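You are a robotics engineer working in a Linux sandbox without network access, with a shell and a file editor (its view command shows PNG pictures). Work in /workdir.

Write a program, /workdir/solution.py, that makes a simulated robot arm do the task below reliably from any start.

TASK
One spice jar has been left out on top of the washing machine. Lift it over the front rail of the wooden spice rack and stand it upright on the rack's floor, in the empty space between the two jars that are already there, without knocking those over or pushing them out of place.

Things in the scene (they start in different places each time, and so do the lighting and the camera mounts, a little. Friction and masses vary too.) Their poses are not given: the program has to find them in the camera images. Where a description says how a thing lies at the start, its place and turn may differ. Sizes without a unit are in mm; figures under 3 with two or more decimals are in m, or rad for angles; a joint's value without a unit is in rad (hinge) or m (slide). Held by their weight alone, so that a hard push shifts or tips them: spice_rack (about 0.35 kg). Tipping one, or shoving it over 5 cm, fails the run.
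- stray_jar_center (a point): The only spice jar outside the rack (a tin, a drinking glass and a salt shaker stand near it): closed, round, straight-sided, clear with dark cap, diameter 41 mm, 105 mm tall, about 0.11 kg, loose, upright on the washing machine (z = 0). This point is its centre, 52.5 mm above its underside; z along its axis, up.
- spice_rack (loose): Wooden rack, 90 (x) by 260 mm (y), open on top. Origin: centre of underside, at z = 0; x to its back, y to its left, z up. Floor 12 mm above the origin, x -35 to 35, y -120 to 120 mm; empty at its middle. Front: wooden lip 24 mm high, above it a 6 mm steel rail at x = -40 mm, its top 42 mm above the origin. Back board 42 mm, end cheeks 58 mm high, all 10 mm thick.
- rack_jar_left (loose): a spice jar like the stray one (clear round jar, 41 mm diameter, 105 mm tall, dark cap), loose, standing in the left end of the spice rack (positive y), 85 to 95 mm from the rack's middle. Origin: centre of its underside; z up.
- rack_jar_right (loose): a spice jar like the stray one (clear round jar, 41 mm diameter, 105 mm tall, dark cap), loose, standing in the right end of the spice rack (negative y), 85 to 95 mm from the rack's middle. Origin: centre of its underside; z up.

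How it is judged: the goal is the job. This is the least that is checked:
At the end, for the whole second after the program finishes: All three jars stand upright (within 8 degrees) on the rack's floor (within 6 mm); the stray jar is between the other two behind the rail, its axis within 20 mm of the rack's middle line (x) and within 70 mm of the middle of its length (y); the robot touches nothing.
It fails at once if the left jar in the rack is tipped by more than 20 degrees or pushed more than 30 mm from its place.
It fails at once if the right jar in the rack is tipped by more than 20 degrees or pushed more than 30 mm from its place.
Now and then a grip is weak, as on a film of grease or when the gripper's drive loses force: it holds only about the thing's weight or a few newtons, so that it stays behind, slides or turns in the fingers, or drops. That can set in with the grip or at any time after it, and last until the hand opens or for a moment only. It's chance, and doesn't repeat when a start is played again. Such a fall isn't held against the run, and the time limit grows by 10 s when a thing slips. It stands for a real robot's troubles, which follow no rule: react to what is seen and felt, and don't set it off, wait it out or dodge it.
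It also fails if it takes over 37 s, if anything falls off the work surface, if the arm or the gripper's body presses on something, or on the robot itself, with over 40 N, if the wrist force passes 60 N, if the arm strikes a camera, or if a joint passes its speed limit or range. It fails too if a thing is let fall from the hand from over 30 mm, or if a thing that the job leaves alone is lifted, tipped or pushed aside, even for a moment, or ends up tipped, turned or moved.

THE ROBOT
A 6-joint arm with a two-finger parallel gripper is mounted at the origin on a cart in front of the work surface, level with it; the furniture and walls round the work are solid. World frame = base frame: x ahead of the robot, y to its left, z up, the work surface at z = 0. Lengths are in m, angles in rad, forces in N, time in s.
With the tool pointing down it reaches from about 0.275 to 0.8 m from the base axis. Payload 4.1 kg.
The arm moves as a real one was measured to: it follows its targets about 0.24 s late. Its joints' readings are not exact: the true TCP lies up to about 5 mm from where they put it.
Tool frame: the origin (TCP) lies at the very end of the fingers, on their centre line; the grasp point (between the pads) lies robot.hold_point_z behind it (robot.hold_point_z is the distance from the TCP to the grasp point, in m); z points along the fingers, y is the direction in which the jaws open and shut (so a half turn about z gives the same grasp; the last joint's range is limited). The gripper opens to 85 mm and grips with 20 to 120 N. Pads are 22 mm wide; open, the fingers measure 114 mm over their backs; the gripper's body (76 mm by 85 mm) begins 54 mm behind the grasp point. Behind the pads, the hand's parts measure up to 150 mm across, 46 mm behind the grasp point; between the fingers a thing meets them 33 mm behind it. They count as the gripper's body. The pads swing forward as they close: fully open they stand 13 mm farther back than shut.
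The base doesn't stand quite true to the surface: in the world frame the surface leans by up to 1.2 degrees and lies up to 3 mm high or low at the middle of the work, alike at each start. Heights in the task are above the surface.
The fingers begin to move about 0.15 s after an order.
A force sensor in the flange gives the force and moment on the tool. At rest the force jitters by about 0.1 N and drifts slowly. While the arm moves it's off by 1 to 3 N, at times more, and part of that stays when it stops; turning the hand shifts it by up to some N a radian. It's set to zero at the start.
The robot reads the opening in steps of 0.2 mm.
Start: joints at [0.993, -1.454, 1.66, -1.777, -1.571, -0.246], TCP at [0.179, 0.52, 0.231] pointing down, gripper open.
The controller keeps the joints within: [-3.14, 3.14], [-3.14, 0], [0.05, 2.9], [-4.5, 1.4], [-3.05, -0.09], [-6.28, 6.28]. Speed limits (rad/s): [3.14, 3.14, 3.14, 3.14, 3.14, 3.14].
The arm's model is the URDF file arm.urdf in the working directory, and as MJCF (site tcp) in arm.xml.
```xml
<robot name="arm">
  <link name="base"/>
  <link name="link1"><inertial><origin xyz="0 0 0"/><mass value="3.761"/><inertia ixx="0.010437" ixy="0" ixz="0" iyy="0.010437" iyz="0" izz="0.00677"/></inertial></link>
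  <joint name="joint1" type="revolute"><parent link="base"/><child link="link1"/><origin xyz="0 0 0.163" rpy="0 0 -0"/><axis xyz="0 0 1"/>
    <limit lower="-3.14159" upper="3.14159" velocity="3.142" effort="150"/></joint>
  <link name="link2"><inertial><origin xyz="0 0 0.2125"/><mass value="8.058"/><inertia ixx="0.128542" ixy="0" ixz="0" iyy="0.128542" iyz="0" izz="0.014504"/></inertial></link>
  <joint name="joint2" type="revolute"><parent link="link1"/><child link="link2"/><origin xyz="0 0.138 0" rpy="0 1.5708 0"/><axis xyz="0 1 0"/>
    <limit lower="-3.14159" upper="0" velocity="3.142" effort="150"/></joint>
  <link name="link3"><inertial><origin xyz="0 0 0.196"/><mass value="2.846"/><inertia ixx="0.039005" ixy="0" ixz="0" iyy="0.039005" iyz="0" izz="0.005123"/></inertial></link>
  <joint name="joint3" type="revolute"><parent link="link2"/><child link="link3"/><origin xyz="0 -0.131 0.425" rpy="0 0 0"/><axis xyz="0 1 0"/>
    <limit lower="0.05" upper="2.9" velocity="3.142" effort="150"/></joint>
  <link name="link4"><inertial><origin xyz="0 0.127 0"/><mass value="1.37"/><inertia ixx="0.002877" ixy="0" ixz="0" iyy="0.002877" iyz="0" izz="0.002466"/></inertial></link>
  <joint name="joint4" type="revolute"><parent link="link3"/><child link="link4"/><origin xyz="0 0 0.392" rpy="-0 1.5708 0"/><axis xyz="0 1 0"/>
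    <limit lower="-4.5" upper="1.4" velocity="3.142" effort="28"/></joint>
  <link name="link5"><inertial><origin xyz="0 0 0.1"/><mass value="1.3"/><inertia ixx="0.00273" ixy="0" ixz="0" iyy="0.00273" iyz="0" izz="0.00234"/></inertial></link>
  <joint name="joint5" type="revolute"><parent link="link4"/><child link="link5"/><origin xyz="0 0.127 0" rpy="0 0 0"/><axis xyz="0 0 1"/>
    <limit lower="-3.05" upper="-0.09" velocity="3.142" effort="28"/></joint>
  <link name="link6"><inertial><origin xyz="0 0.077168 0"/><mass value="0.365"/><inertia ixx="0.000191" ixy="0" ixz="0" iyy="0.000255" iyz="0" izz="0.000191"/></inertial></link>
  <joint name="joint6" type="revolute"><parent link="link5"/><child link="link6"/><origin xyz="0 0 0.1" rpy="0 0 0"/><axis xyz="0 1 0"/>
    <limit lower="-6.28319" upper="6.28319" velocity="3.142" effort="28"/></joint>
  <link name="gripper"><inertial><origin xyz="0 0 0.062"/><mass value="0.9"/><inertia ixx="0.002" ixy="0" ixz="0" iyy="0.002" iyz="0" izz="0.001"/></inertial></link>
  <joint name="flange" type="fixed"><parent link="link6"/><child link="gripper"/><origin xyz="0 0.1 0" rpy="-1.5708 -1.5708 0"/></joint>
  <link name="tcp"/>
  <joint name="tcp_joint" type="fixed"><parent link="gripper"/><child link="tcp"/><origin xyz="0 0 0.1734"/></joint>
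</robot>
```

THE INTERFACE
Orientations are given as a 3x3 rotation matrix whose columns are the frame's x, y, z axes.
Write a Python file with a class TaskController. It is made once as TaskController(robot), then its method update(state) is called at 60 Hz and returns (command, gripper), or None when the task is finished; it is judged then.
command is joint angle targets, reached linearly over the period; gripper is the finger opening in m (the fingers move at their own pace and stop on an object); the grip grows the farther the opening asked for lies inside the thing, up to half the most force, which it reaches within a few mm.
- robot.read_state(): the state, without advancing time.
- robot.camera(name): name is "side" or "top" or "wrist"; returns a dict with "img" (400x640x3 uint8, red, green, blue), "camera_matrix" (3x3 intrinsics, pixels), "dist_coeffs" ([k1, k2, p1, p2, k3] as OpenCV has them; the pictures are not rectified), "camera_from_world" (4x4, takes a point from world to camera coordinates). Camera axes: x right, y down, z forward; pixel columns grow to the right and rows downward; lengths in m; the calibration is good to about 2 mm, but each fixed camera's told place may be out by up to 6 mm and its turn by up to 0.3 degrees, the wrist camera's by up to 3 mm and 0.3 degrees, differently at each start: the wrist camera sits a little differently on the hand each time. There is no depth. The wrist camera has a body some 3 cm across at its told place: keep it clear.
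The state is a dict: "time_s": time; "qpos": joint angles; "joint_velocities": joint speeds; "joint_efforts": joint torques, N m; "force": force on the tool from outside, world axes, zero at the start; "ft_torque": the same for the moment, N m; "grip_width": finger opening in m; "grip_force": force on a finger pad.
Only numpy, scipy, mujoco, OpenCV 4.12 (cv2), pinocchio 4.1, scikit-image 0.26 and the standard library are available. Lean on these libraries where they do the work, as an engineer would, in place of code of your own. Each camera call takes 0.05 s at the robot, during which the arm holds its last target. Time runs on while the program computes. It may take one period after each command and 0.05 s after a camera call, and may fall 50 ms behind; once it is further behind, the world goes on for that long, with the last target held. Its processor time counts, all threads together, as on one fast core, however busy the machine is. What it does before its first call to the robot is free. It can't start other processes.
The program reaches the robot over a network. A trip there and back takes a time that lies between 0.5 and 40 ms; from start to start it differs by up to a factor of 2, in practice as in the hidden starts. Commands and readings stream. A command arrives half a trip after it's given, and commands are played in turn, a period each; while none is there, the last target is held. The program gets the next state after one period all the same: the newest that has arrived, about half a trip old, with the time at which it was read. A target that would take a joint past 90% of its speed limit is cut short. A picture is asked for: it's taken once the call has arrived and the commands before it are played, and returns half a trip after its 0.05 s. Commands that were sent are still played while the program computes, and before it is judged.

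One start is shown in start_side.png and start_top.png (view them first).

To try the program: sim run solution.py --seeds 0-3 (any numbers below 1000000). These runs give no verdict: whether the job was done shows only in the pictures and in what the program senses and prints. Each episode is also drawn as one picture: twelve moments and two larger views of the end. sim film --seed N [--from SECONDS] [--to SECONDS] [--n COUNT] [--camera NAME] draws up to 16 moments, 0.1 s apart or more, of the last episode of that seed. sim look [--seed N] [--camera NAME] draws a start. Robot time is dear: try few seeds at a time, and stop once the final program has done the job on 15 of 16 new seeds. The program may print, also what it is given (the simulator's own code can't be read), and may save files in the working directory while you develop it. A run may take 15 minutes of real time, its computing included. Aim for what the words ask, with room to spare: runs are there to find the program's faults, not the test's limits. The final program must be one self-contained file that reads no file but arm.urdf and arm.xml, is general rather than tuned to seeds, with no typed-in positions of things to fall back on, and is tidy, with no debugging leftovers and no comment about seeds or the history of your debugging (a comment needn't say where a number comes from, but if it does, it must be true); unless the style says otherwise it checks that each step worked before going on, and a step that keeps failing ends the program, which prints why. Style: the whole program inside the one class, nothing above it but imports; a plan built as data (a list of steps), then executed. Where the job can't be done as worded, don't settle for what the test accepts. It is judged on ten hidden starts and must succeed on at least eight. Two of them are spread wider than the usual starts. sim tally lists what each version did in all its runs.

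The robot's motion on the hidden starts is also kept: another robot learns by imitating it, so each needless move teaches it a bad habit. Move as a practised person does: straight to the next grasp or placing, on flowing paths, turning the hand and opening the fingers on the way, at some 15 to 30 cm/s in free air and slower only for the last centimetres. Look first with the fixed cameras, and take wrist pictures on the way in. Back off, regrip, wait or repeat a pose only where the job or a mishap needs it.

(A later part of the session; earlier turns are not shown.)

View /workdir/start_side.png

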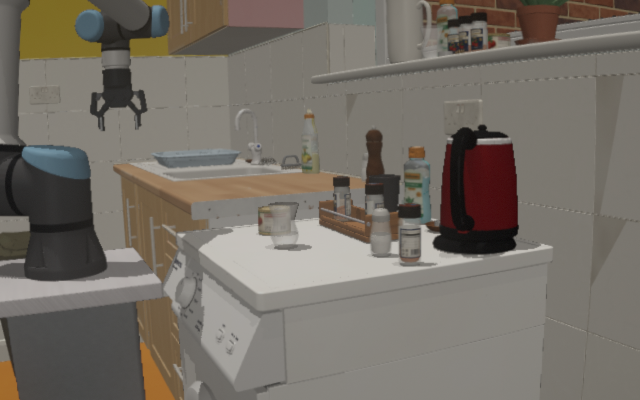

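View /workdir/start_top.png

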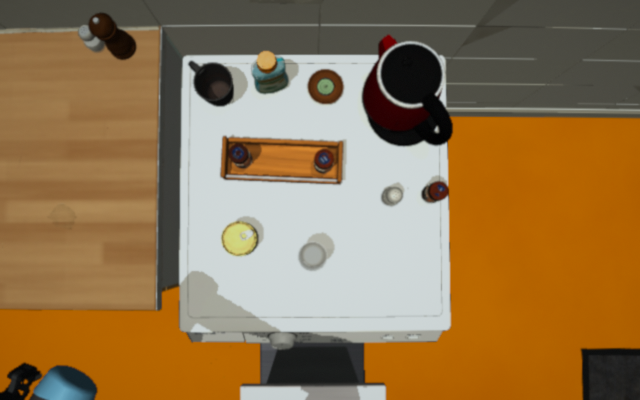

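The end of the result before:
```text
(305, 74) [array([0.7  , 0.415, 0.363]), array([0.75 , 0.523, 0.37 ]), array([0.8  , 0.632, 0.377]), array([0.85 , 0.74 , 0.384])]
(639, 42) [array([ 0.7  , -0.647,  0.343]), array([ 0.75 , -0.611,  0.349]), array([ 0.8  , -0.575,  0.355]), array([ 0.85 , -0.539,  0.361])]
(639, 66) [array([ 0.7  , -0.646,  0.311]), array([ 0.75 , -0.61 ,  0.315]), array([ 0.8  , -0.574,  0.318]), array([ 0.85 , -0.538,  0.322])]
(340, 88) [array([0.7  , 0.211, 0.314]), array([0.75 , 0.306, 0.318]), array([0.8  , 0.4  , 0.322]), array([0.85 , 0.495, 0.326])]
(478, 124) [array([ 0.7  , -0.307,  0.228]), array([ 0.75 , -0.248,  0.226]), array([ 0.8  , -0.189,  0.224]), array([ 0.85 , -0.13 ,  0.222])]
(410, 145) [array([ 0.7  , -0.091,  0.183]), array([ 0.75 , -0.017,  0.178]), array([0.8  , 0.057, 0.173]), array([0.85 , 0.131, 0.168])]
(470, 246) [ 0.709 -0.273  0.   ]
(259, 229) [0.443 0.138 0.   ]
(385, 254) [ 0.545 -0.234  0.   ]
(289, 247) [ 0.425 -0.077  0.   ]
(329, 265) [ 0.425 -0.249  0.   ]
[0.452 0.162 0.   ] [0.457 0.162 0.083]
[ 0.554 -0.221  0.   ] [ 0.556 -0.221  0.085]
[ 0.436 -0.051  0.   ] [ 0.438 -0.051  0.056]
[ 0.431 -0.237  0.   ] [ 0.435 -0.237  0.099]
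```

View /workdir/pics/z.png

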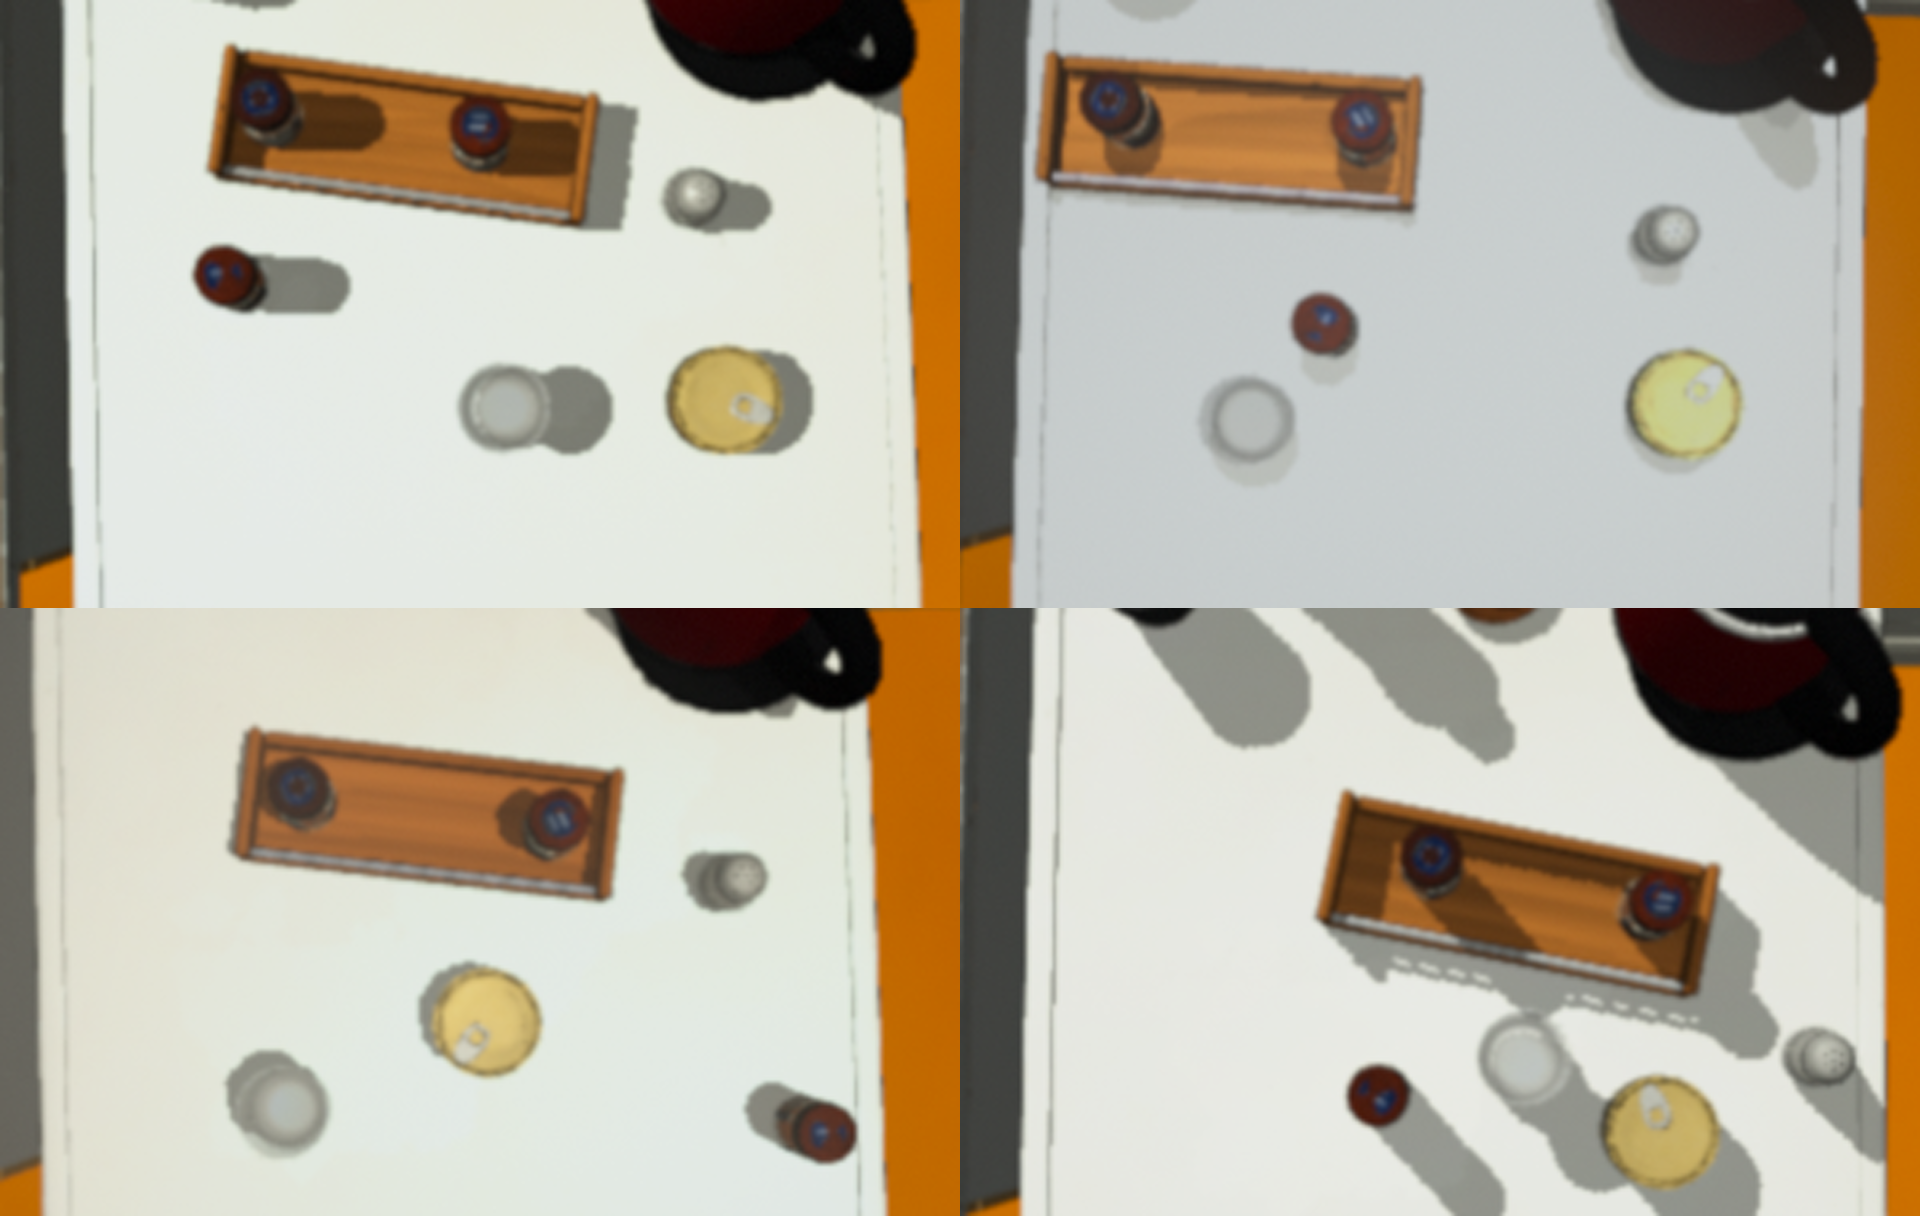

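```bash
cd /workdir; mkdir -p looks; time (for s in $(seq 100 159); do f=$(sim look --seed $s --camera top | awk '{print $2}'); mv $f looks/t$s.png; done); python3 - <<'E'
import cv2,numpy as np
t=[cv2.imread(f'looks/t{s}.png') for s in range(100,160)]
print(t[0].shape)
t=[x[40:340:,160:480] for x in t]
for k in (0,1):
  cv2.imwrite(f'pics/m{k}.png',np.vstack([np.hstack(t[i:i+6]) for i in range(30*k,30*k+30,6)]))
E
```

View /workdir/pics/m0.png

View /workdir/pics/m1.png

```text
(400, 640, 3)

real	1m59.358s
user	0m1.549s
sys	0m0.369s
```

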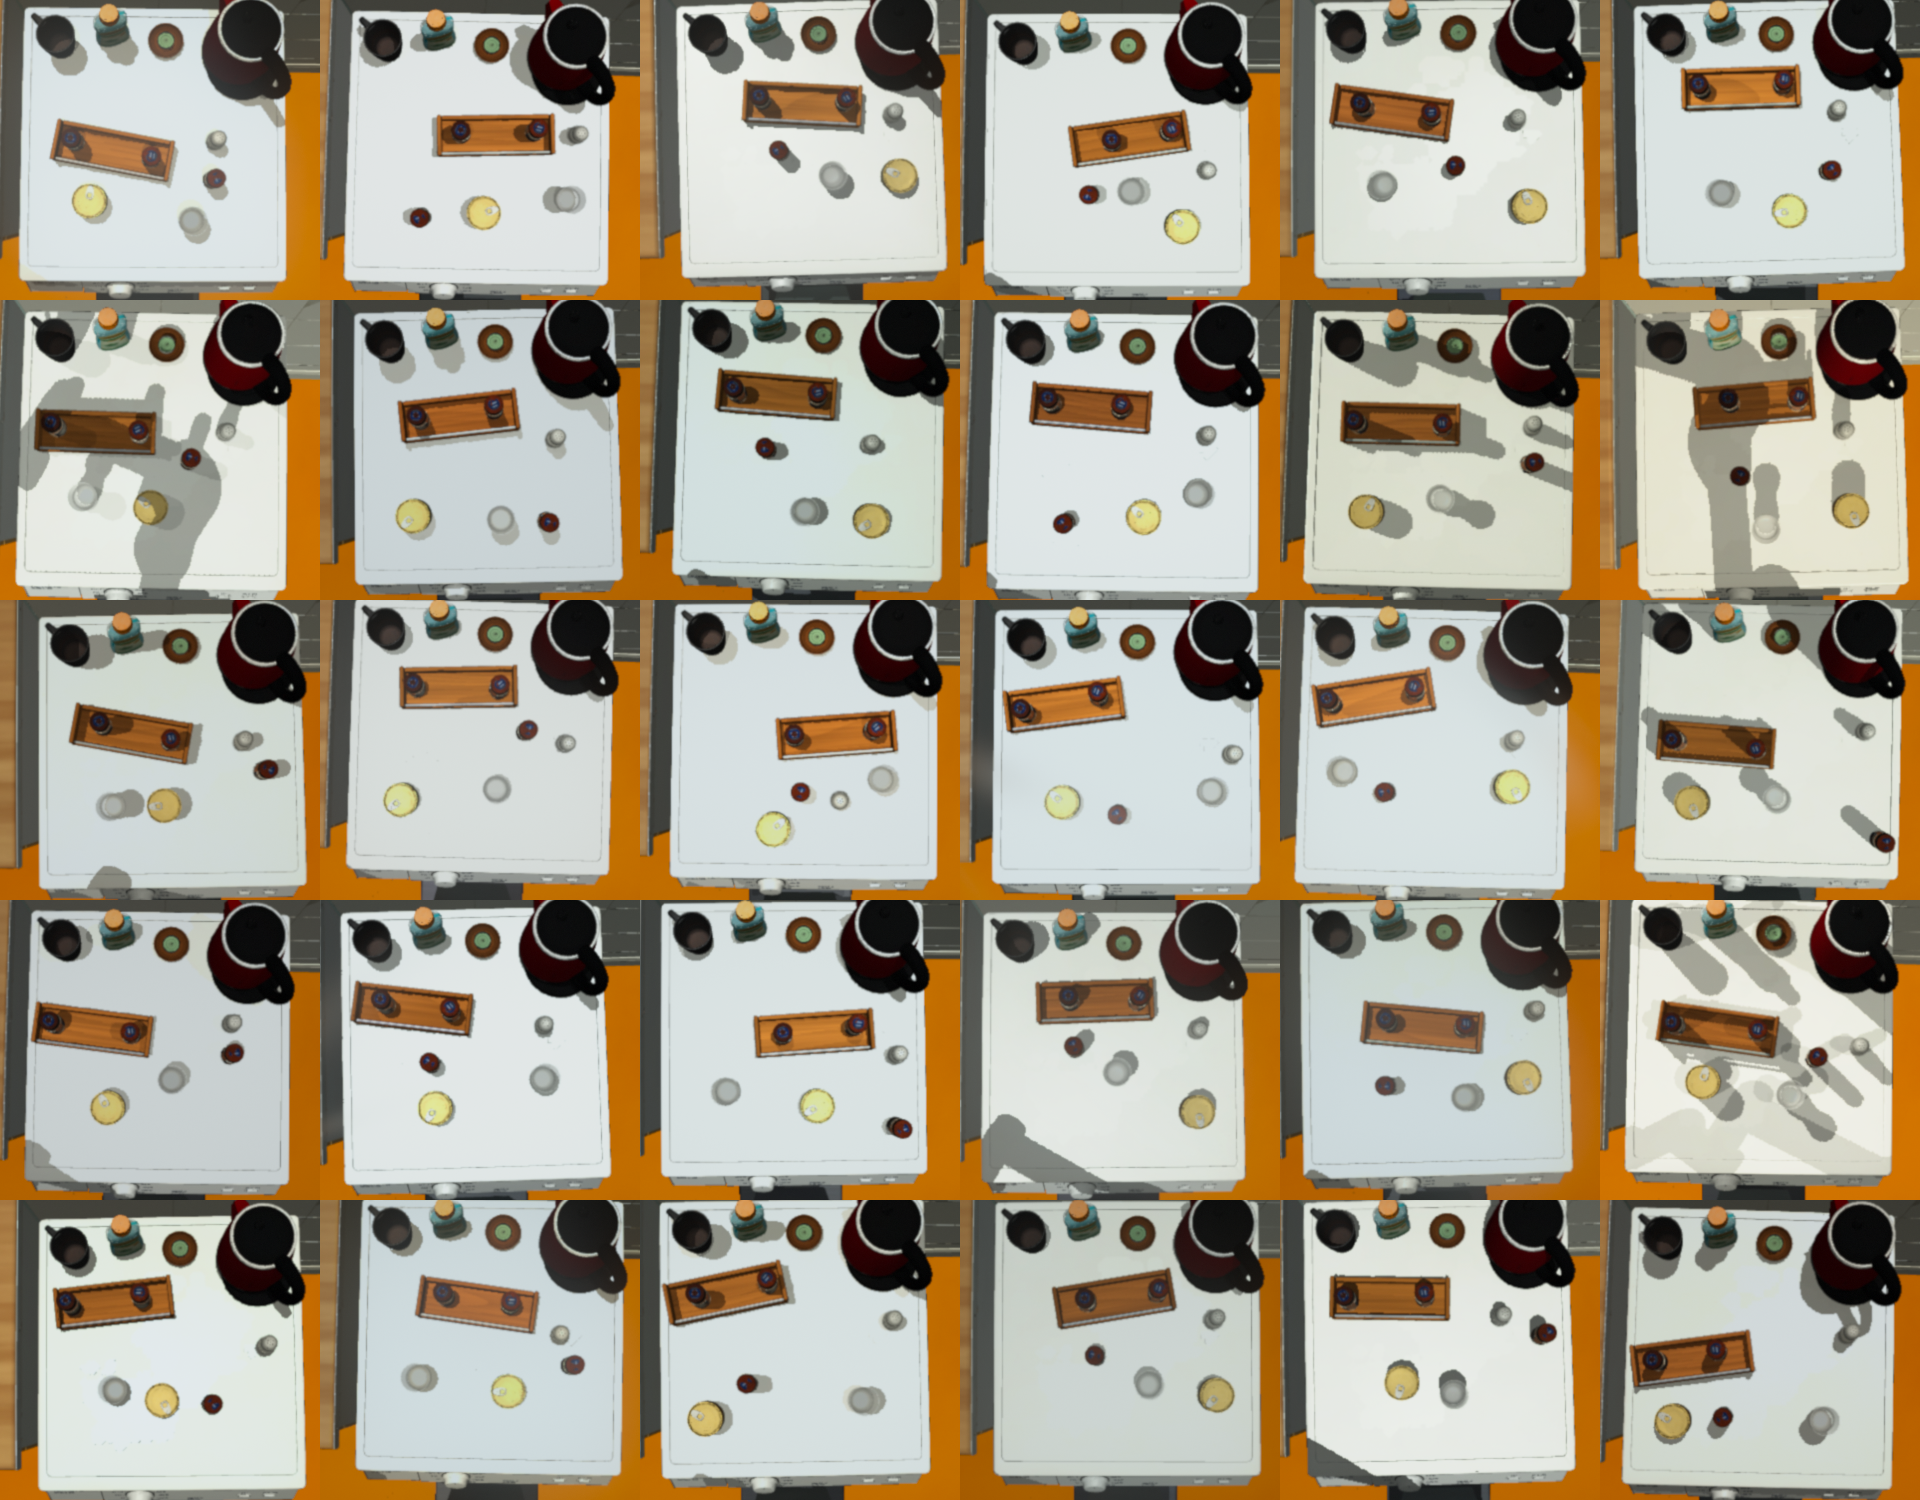

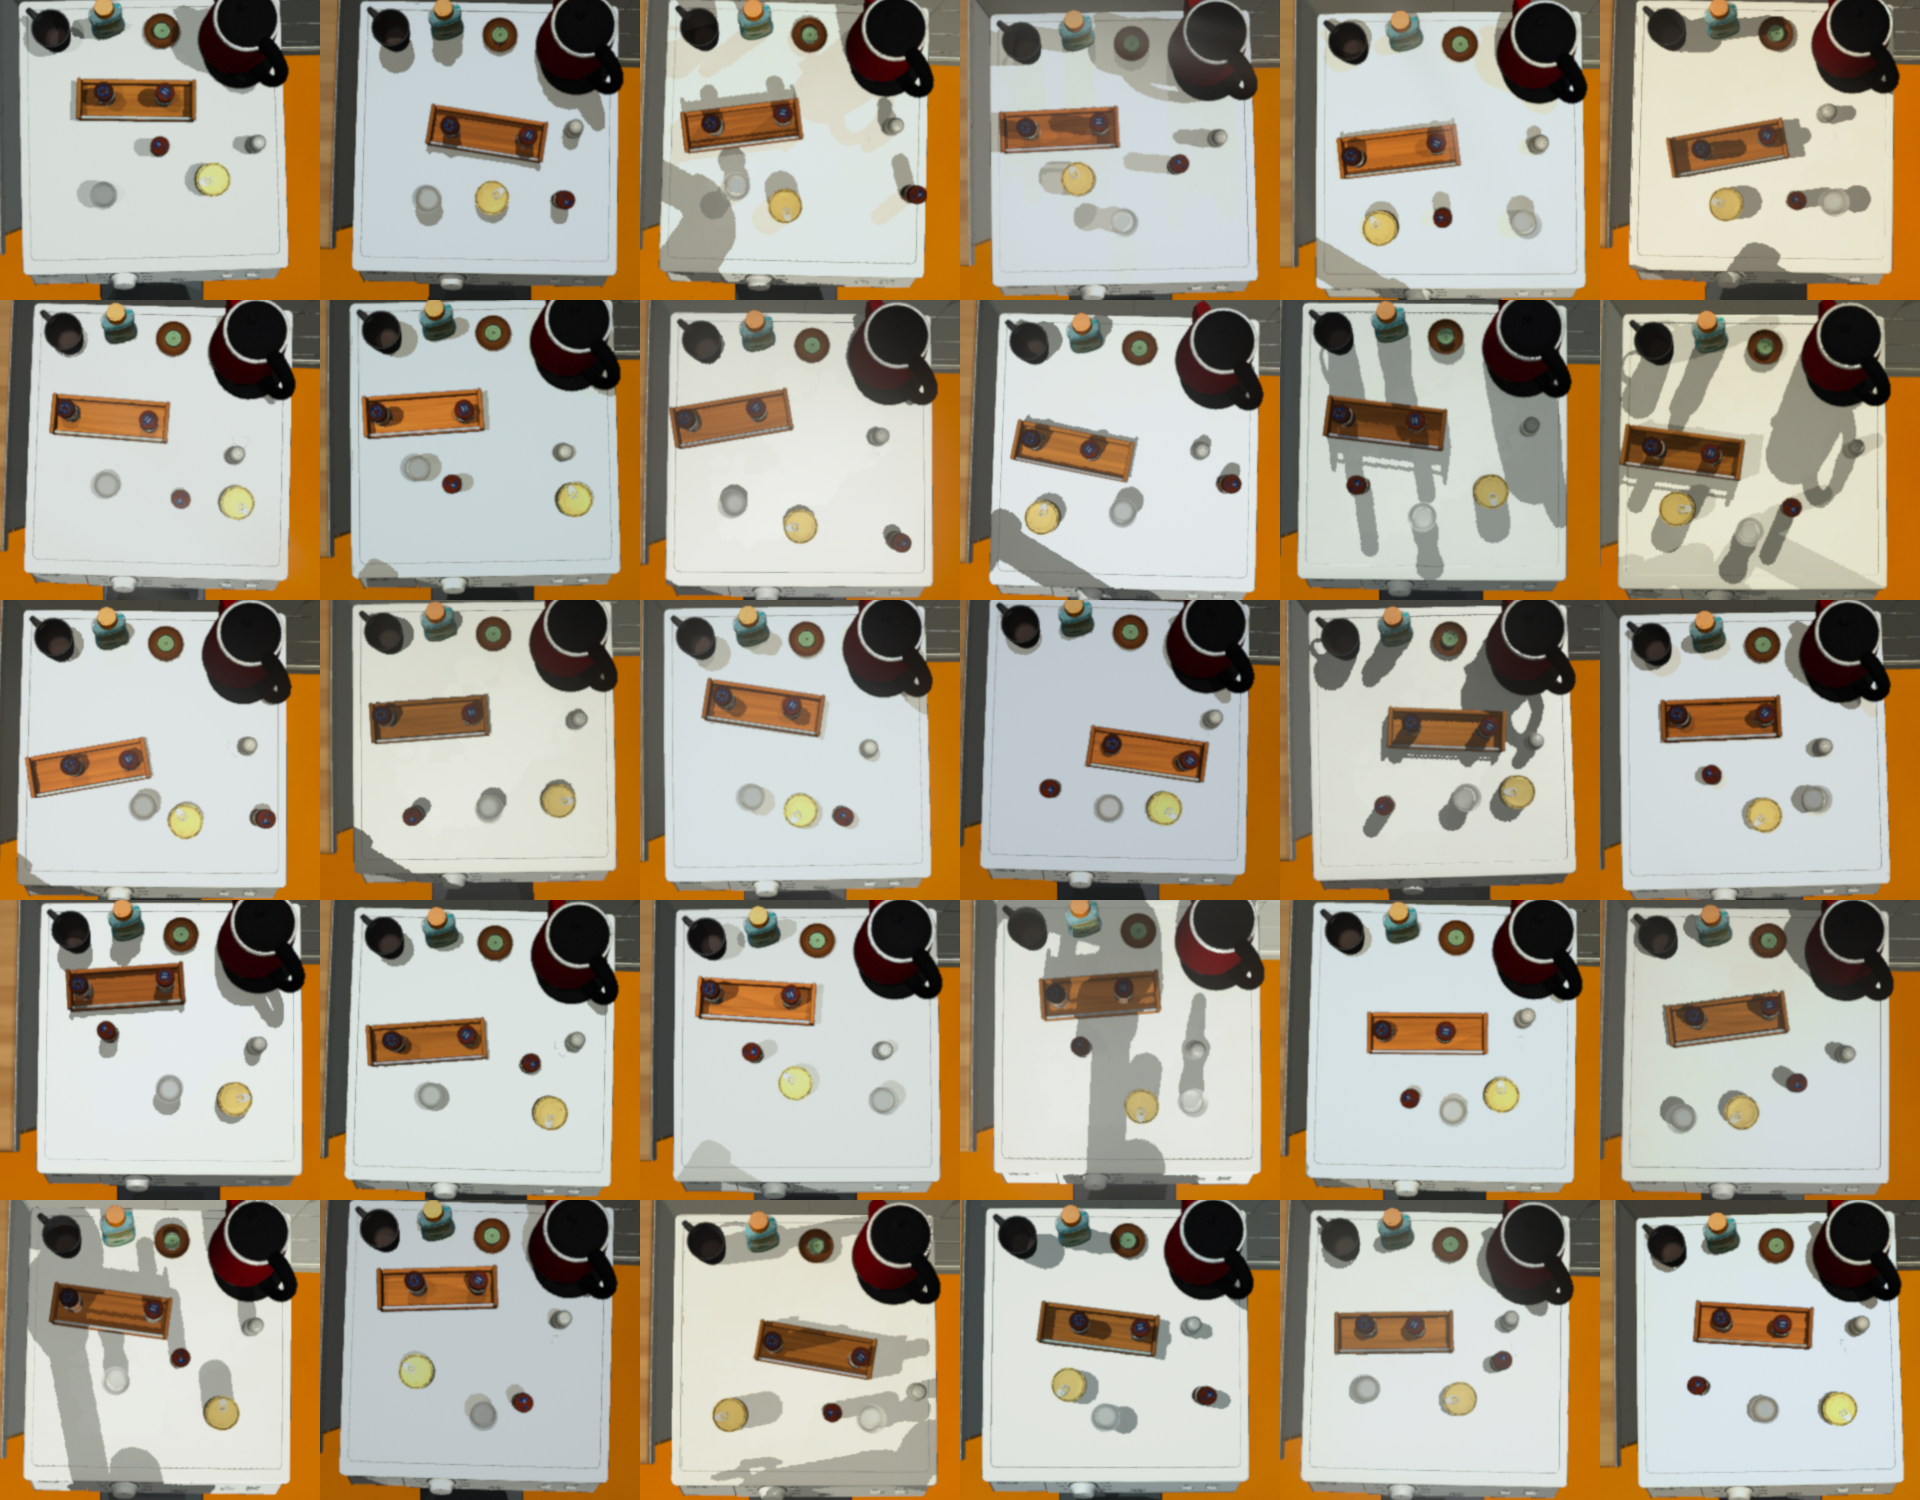

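```bash
cd /workdir; cat > dev/data.py <<'E'
import pickle,cv2,numpy as np,glob
np.set_printoptions(precision=4,suppress=True,linewidth=170)
def tops():
    D=[(s,pickle.load(open(f'/workdir/data/s{s}.pkl','rb'))['top']) for s in range(12)]
    T=np.array([[0,-1,0.025,0.49],[-1,0,0,0],[0,-0.025,-1,1.385],[0,0,0,1.]])
    U,_,V=np.linalg.svd(T[:3,:3]);T[:3,:3]=U@V
    for f in sorted(glob.glob('/workdir/looks/t*.png')):
        D.append((int(f.split('/t')[-1][:-4]),dict(D[0][1],img=np.ascontiguousarray(cv2.imread(f)[:,:,::-1]),camera_from_world=np.linalg.inv(T))))
    return D
def mosaic(t,k,name):
    t=list(t)
    while len(t)%k: t.append(np.zeros_like(t[0]))
    cv2.imwrite(f'/workdir/pics/{name}.png',np.vstack([np.hstack(t[i:i+k]) for i in range(0,len(t),k)]))
E
cat > dev/f.py <<'E'
from data import *
D=dict(tops())
out=[]
for s in (2,106,111,115,123,133,146,151,156):
    im=D[s]['img'][40:340,160:480].astype(np.float32)
    w=np.percentile(im[50:250,50:250].reshape(-1,3),80,axis=0)
    f=im/w;R,G,B=f.transpose(2,0,1);S=R+G+B+0.1
    mag=(R+B-2*G)/S; wood=(R-B)/S
    g=cv2.GaussianBlur(np.log(f.mean(2)+.1),(0,0),0.7);gr=np.hypot(cv2.Sobel(g,-1,1,0),cv2.Sobel(g,-1,0,1))/8
    c=lambda a:cv2.cvtColor(np.clip(a*255,0,255).astype(np.uint8),cv2.COLOR_GRAY2BGR)
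    out+=[im[:,:,::-1].astype(np.uint8),c(mag*3+.2),c(gr*25)]
mosaic(out,6,'z')
E
python3 dev/f.py
```

View /workdir/pics/z.png

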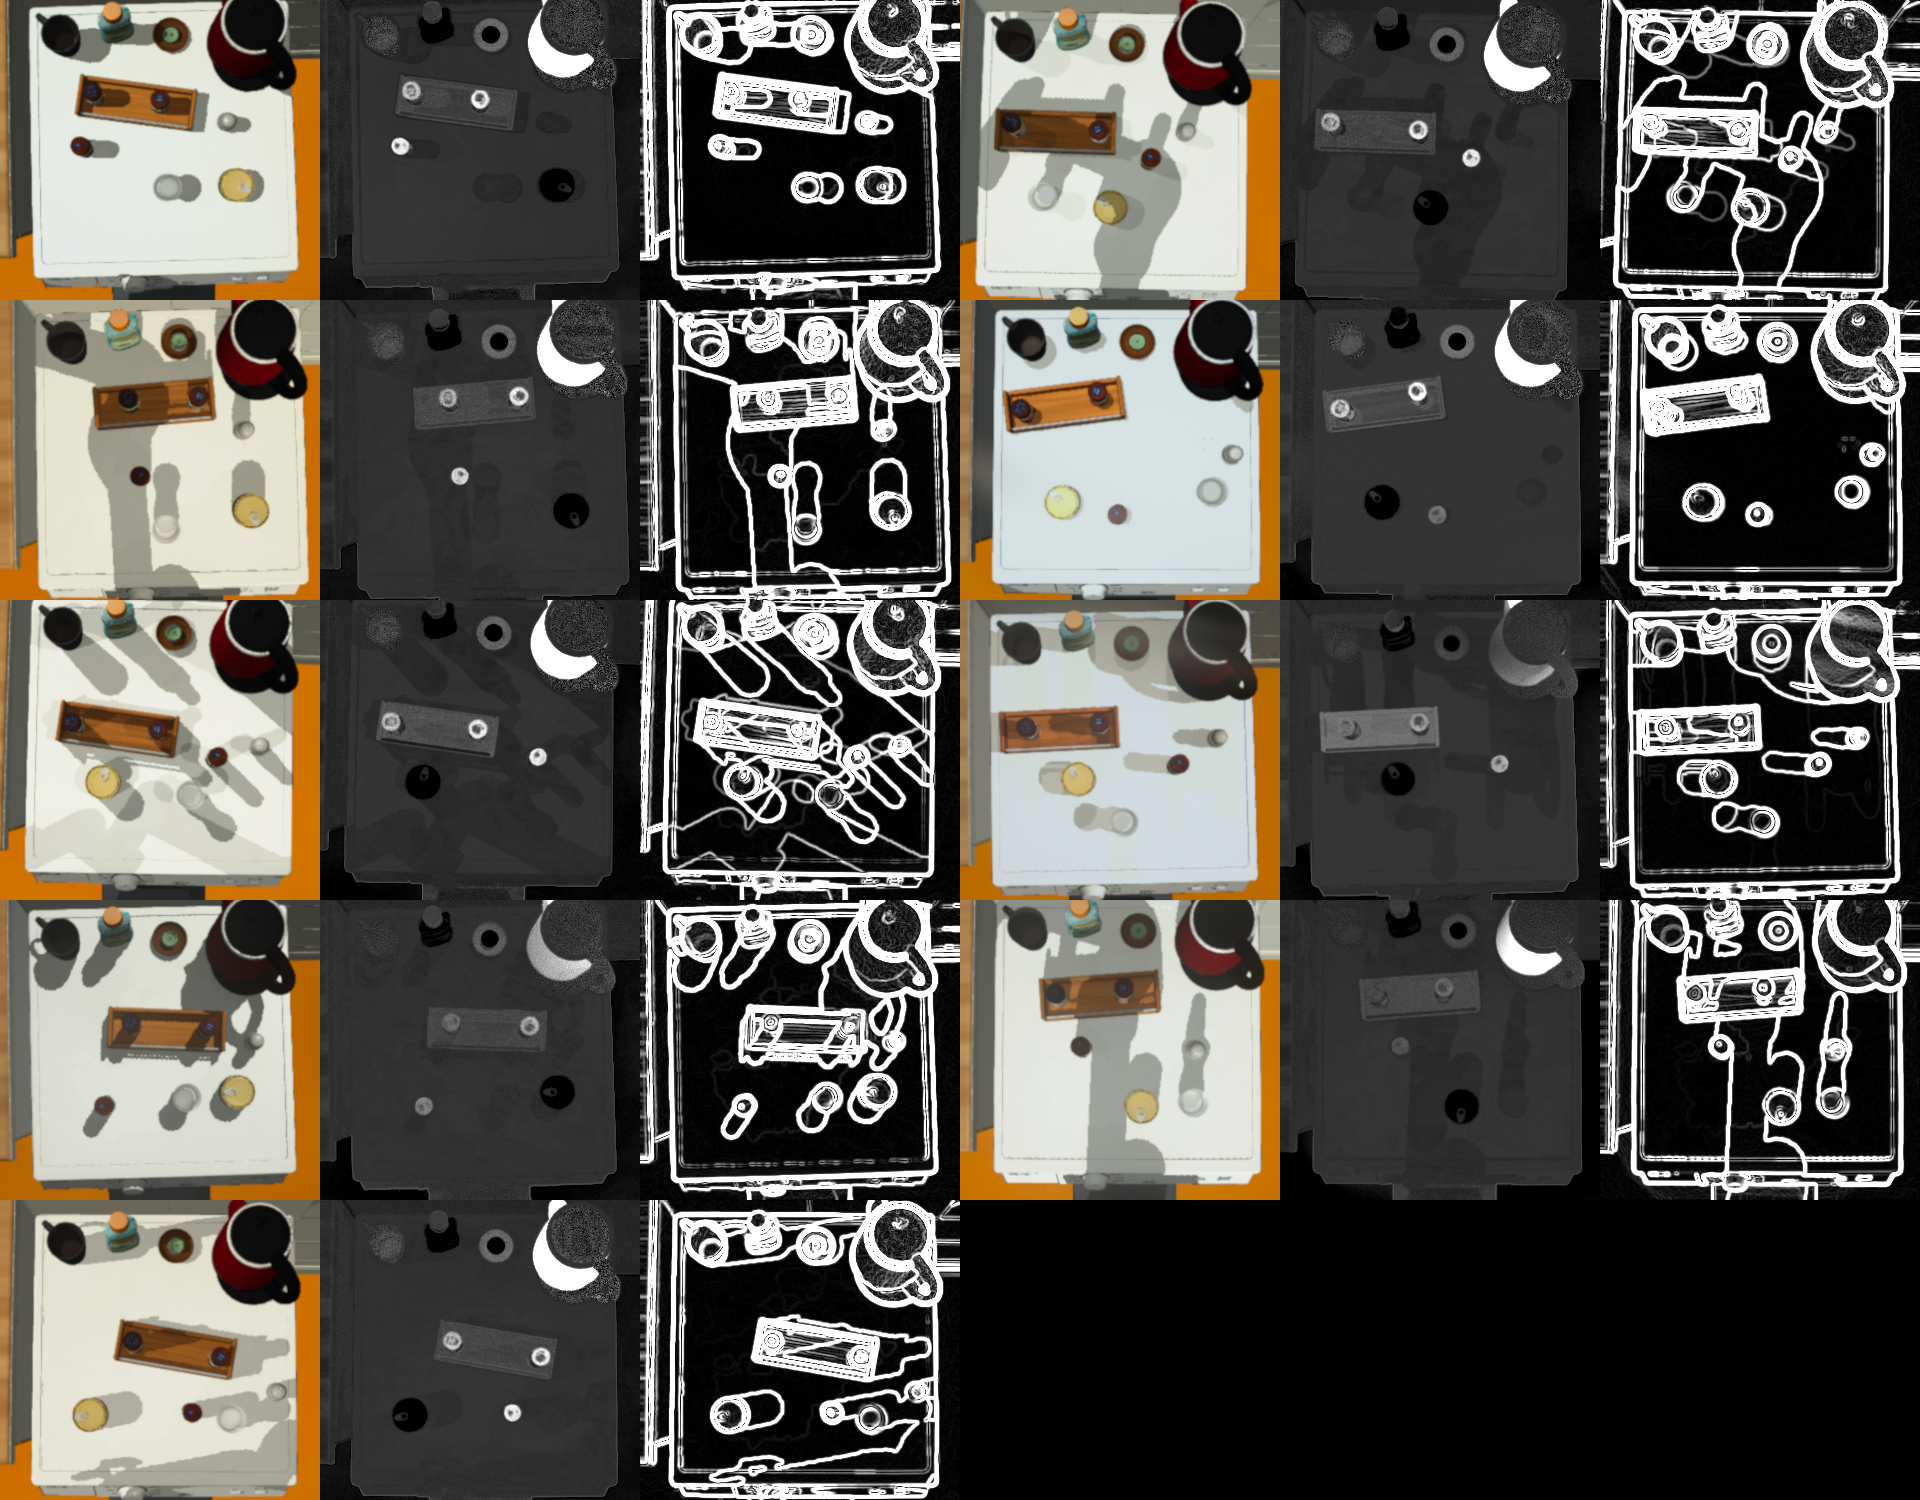

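```bash
cd /workdir; cat > dev/per.py <<'E'
import cv2, numpy as np
from scipy import ndimage, optimize
class P:
    JAR_R, JAR_H = 0.0205, 0.105
    FLOOR=0.012
    def plan_view(self, pic, centre, z, half, res):
        n = int(round(2*half/res))+1
        corner = np.array([centre[0]-half, centre[1]-half])
        plane = np.array([[res,0,corner[0]],[0,res,corner[1]],[0,0,z],[0,0,1]])
        H = pic["camera_from_world"][:3] @ plane
        maps = cv2.initUndistortRectifyMap(pic["camera_matrix"], pic["dist_coeffs"], np.linalg.inv(H), np.eye(3), (n,n), cv2.CV_32FC1)
        img = cv2.remap(pic["img"], *maps, cv2.INTER_LINEAR).astype(np.float32)
        return img, corner
    def rings(self, gray, radii):
        g = cv2.GaussianBlur(np.log(gray+0.1),(0,0),0.6)
        gx, gy = cv2.Scharr(g,-1,1,0)/32, cv2.Scharr(g,-1,0,1)/32
        mag = np.hypot(gx,gy)
        pad=int(max(radii))+2; n=len(g)
        best=np.zeros((len(radii),n,n),np.float32)
        for a in np.arange(32)*np.pi/16:
            c,s=np.float32(np.cos(a)),np.float32(np.sin(a))
            e=np.clip((np.abs(gx*c+gy*s)-2*np.abs(gy*c-gx*s))/(mag+0.006)*1.5,0,1)
            e=np.pad(e,pad)
            for k,r in enumerate(radii):
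                i,j=pad+int(round(r*s)),pad+int(round(r*c))
                best[k]+=e[i:i+n,j:j+n]
        return best/32
E
cat > dev/f.py <<'E'
from data import *
from per import *
import time
from skimage.feature import peak_local_max
p=P();out=[]
for s,pic in tops():
    t=time.time()
    im,c=p.plan_view(pic,(0.5,0),0.075,0.32,0.002)
    w=np.percentile(im[60:250,50:250].reshape(-1,3),80,axis=0);f=im/w.astype(np.float32)
    radii=np.arange(7,19)
    b=p.rings(f.mean(2),radii);sc=b.max(0)
    v=im[:,:,::-1].astype(np.uint8).copy()
    for i,j in peak_local_max(sc,min_distance=10,threshold_abs=0.5):
        if j>230: continue
        r=radii[b[:,i,j].argmax()]
        cv2.circle(v,(j,i),int(r)+3,(0,0,255) if sc[i,j]>.62 else (255,0,0),1);cv2.putText(v,'%d'%(sc[i,j]*100),(j+r+2,i),0,.4,(0,100,0),1)
    cv2.putText(v,str(s),(5,15),0,.5,(255,0,255),1)
    out.append(v[:,30:250])
print(time.time()-t)
mosaic(out[:36],9,'m0');mosaic(out[36:],9,'m1')
E
python3 dev/f.py
```

View /workdir/pics/m0.png

View /workdir/pics/m1.png

```text
0.026215076446533203
```

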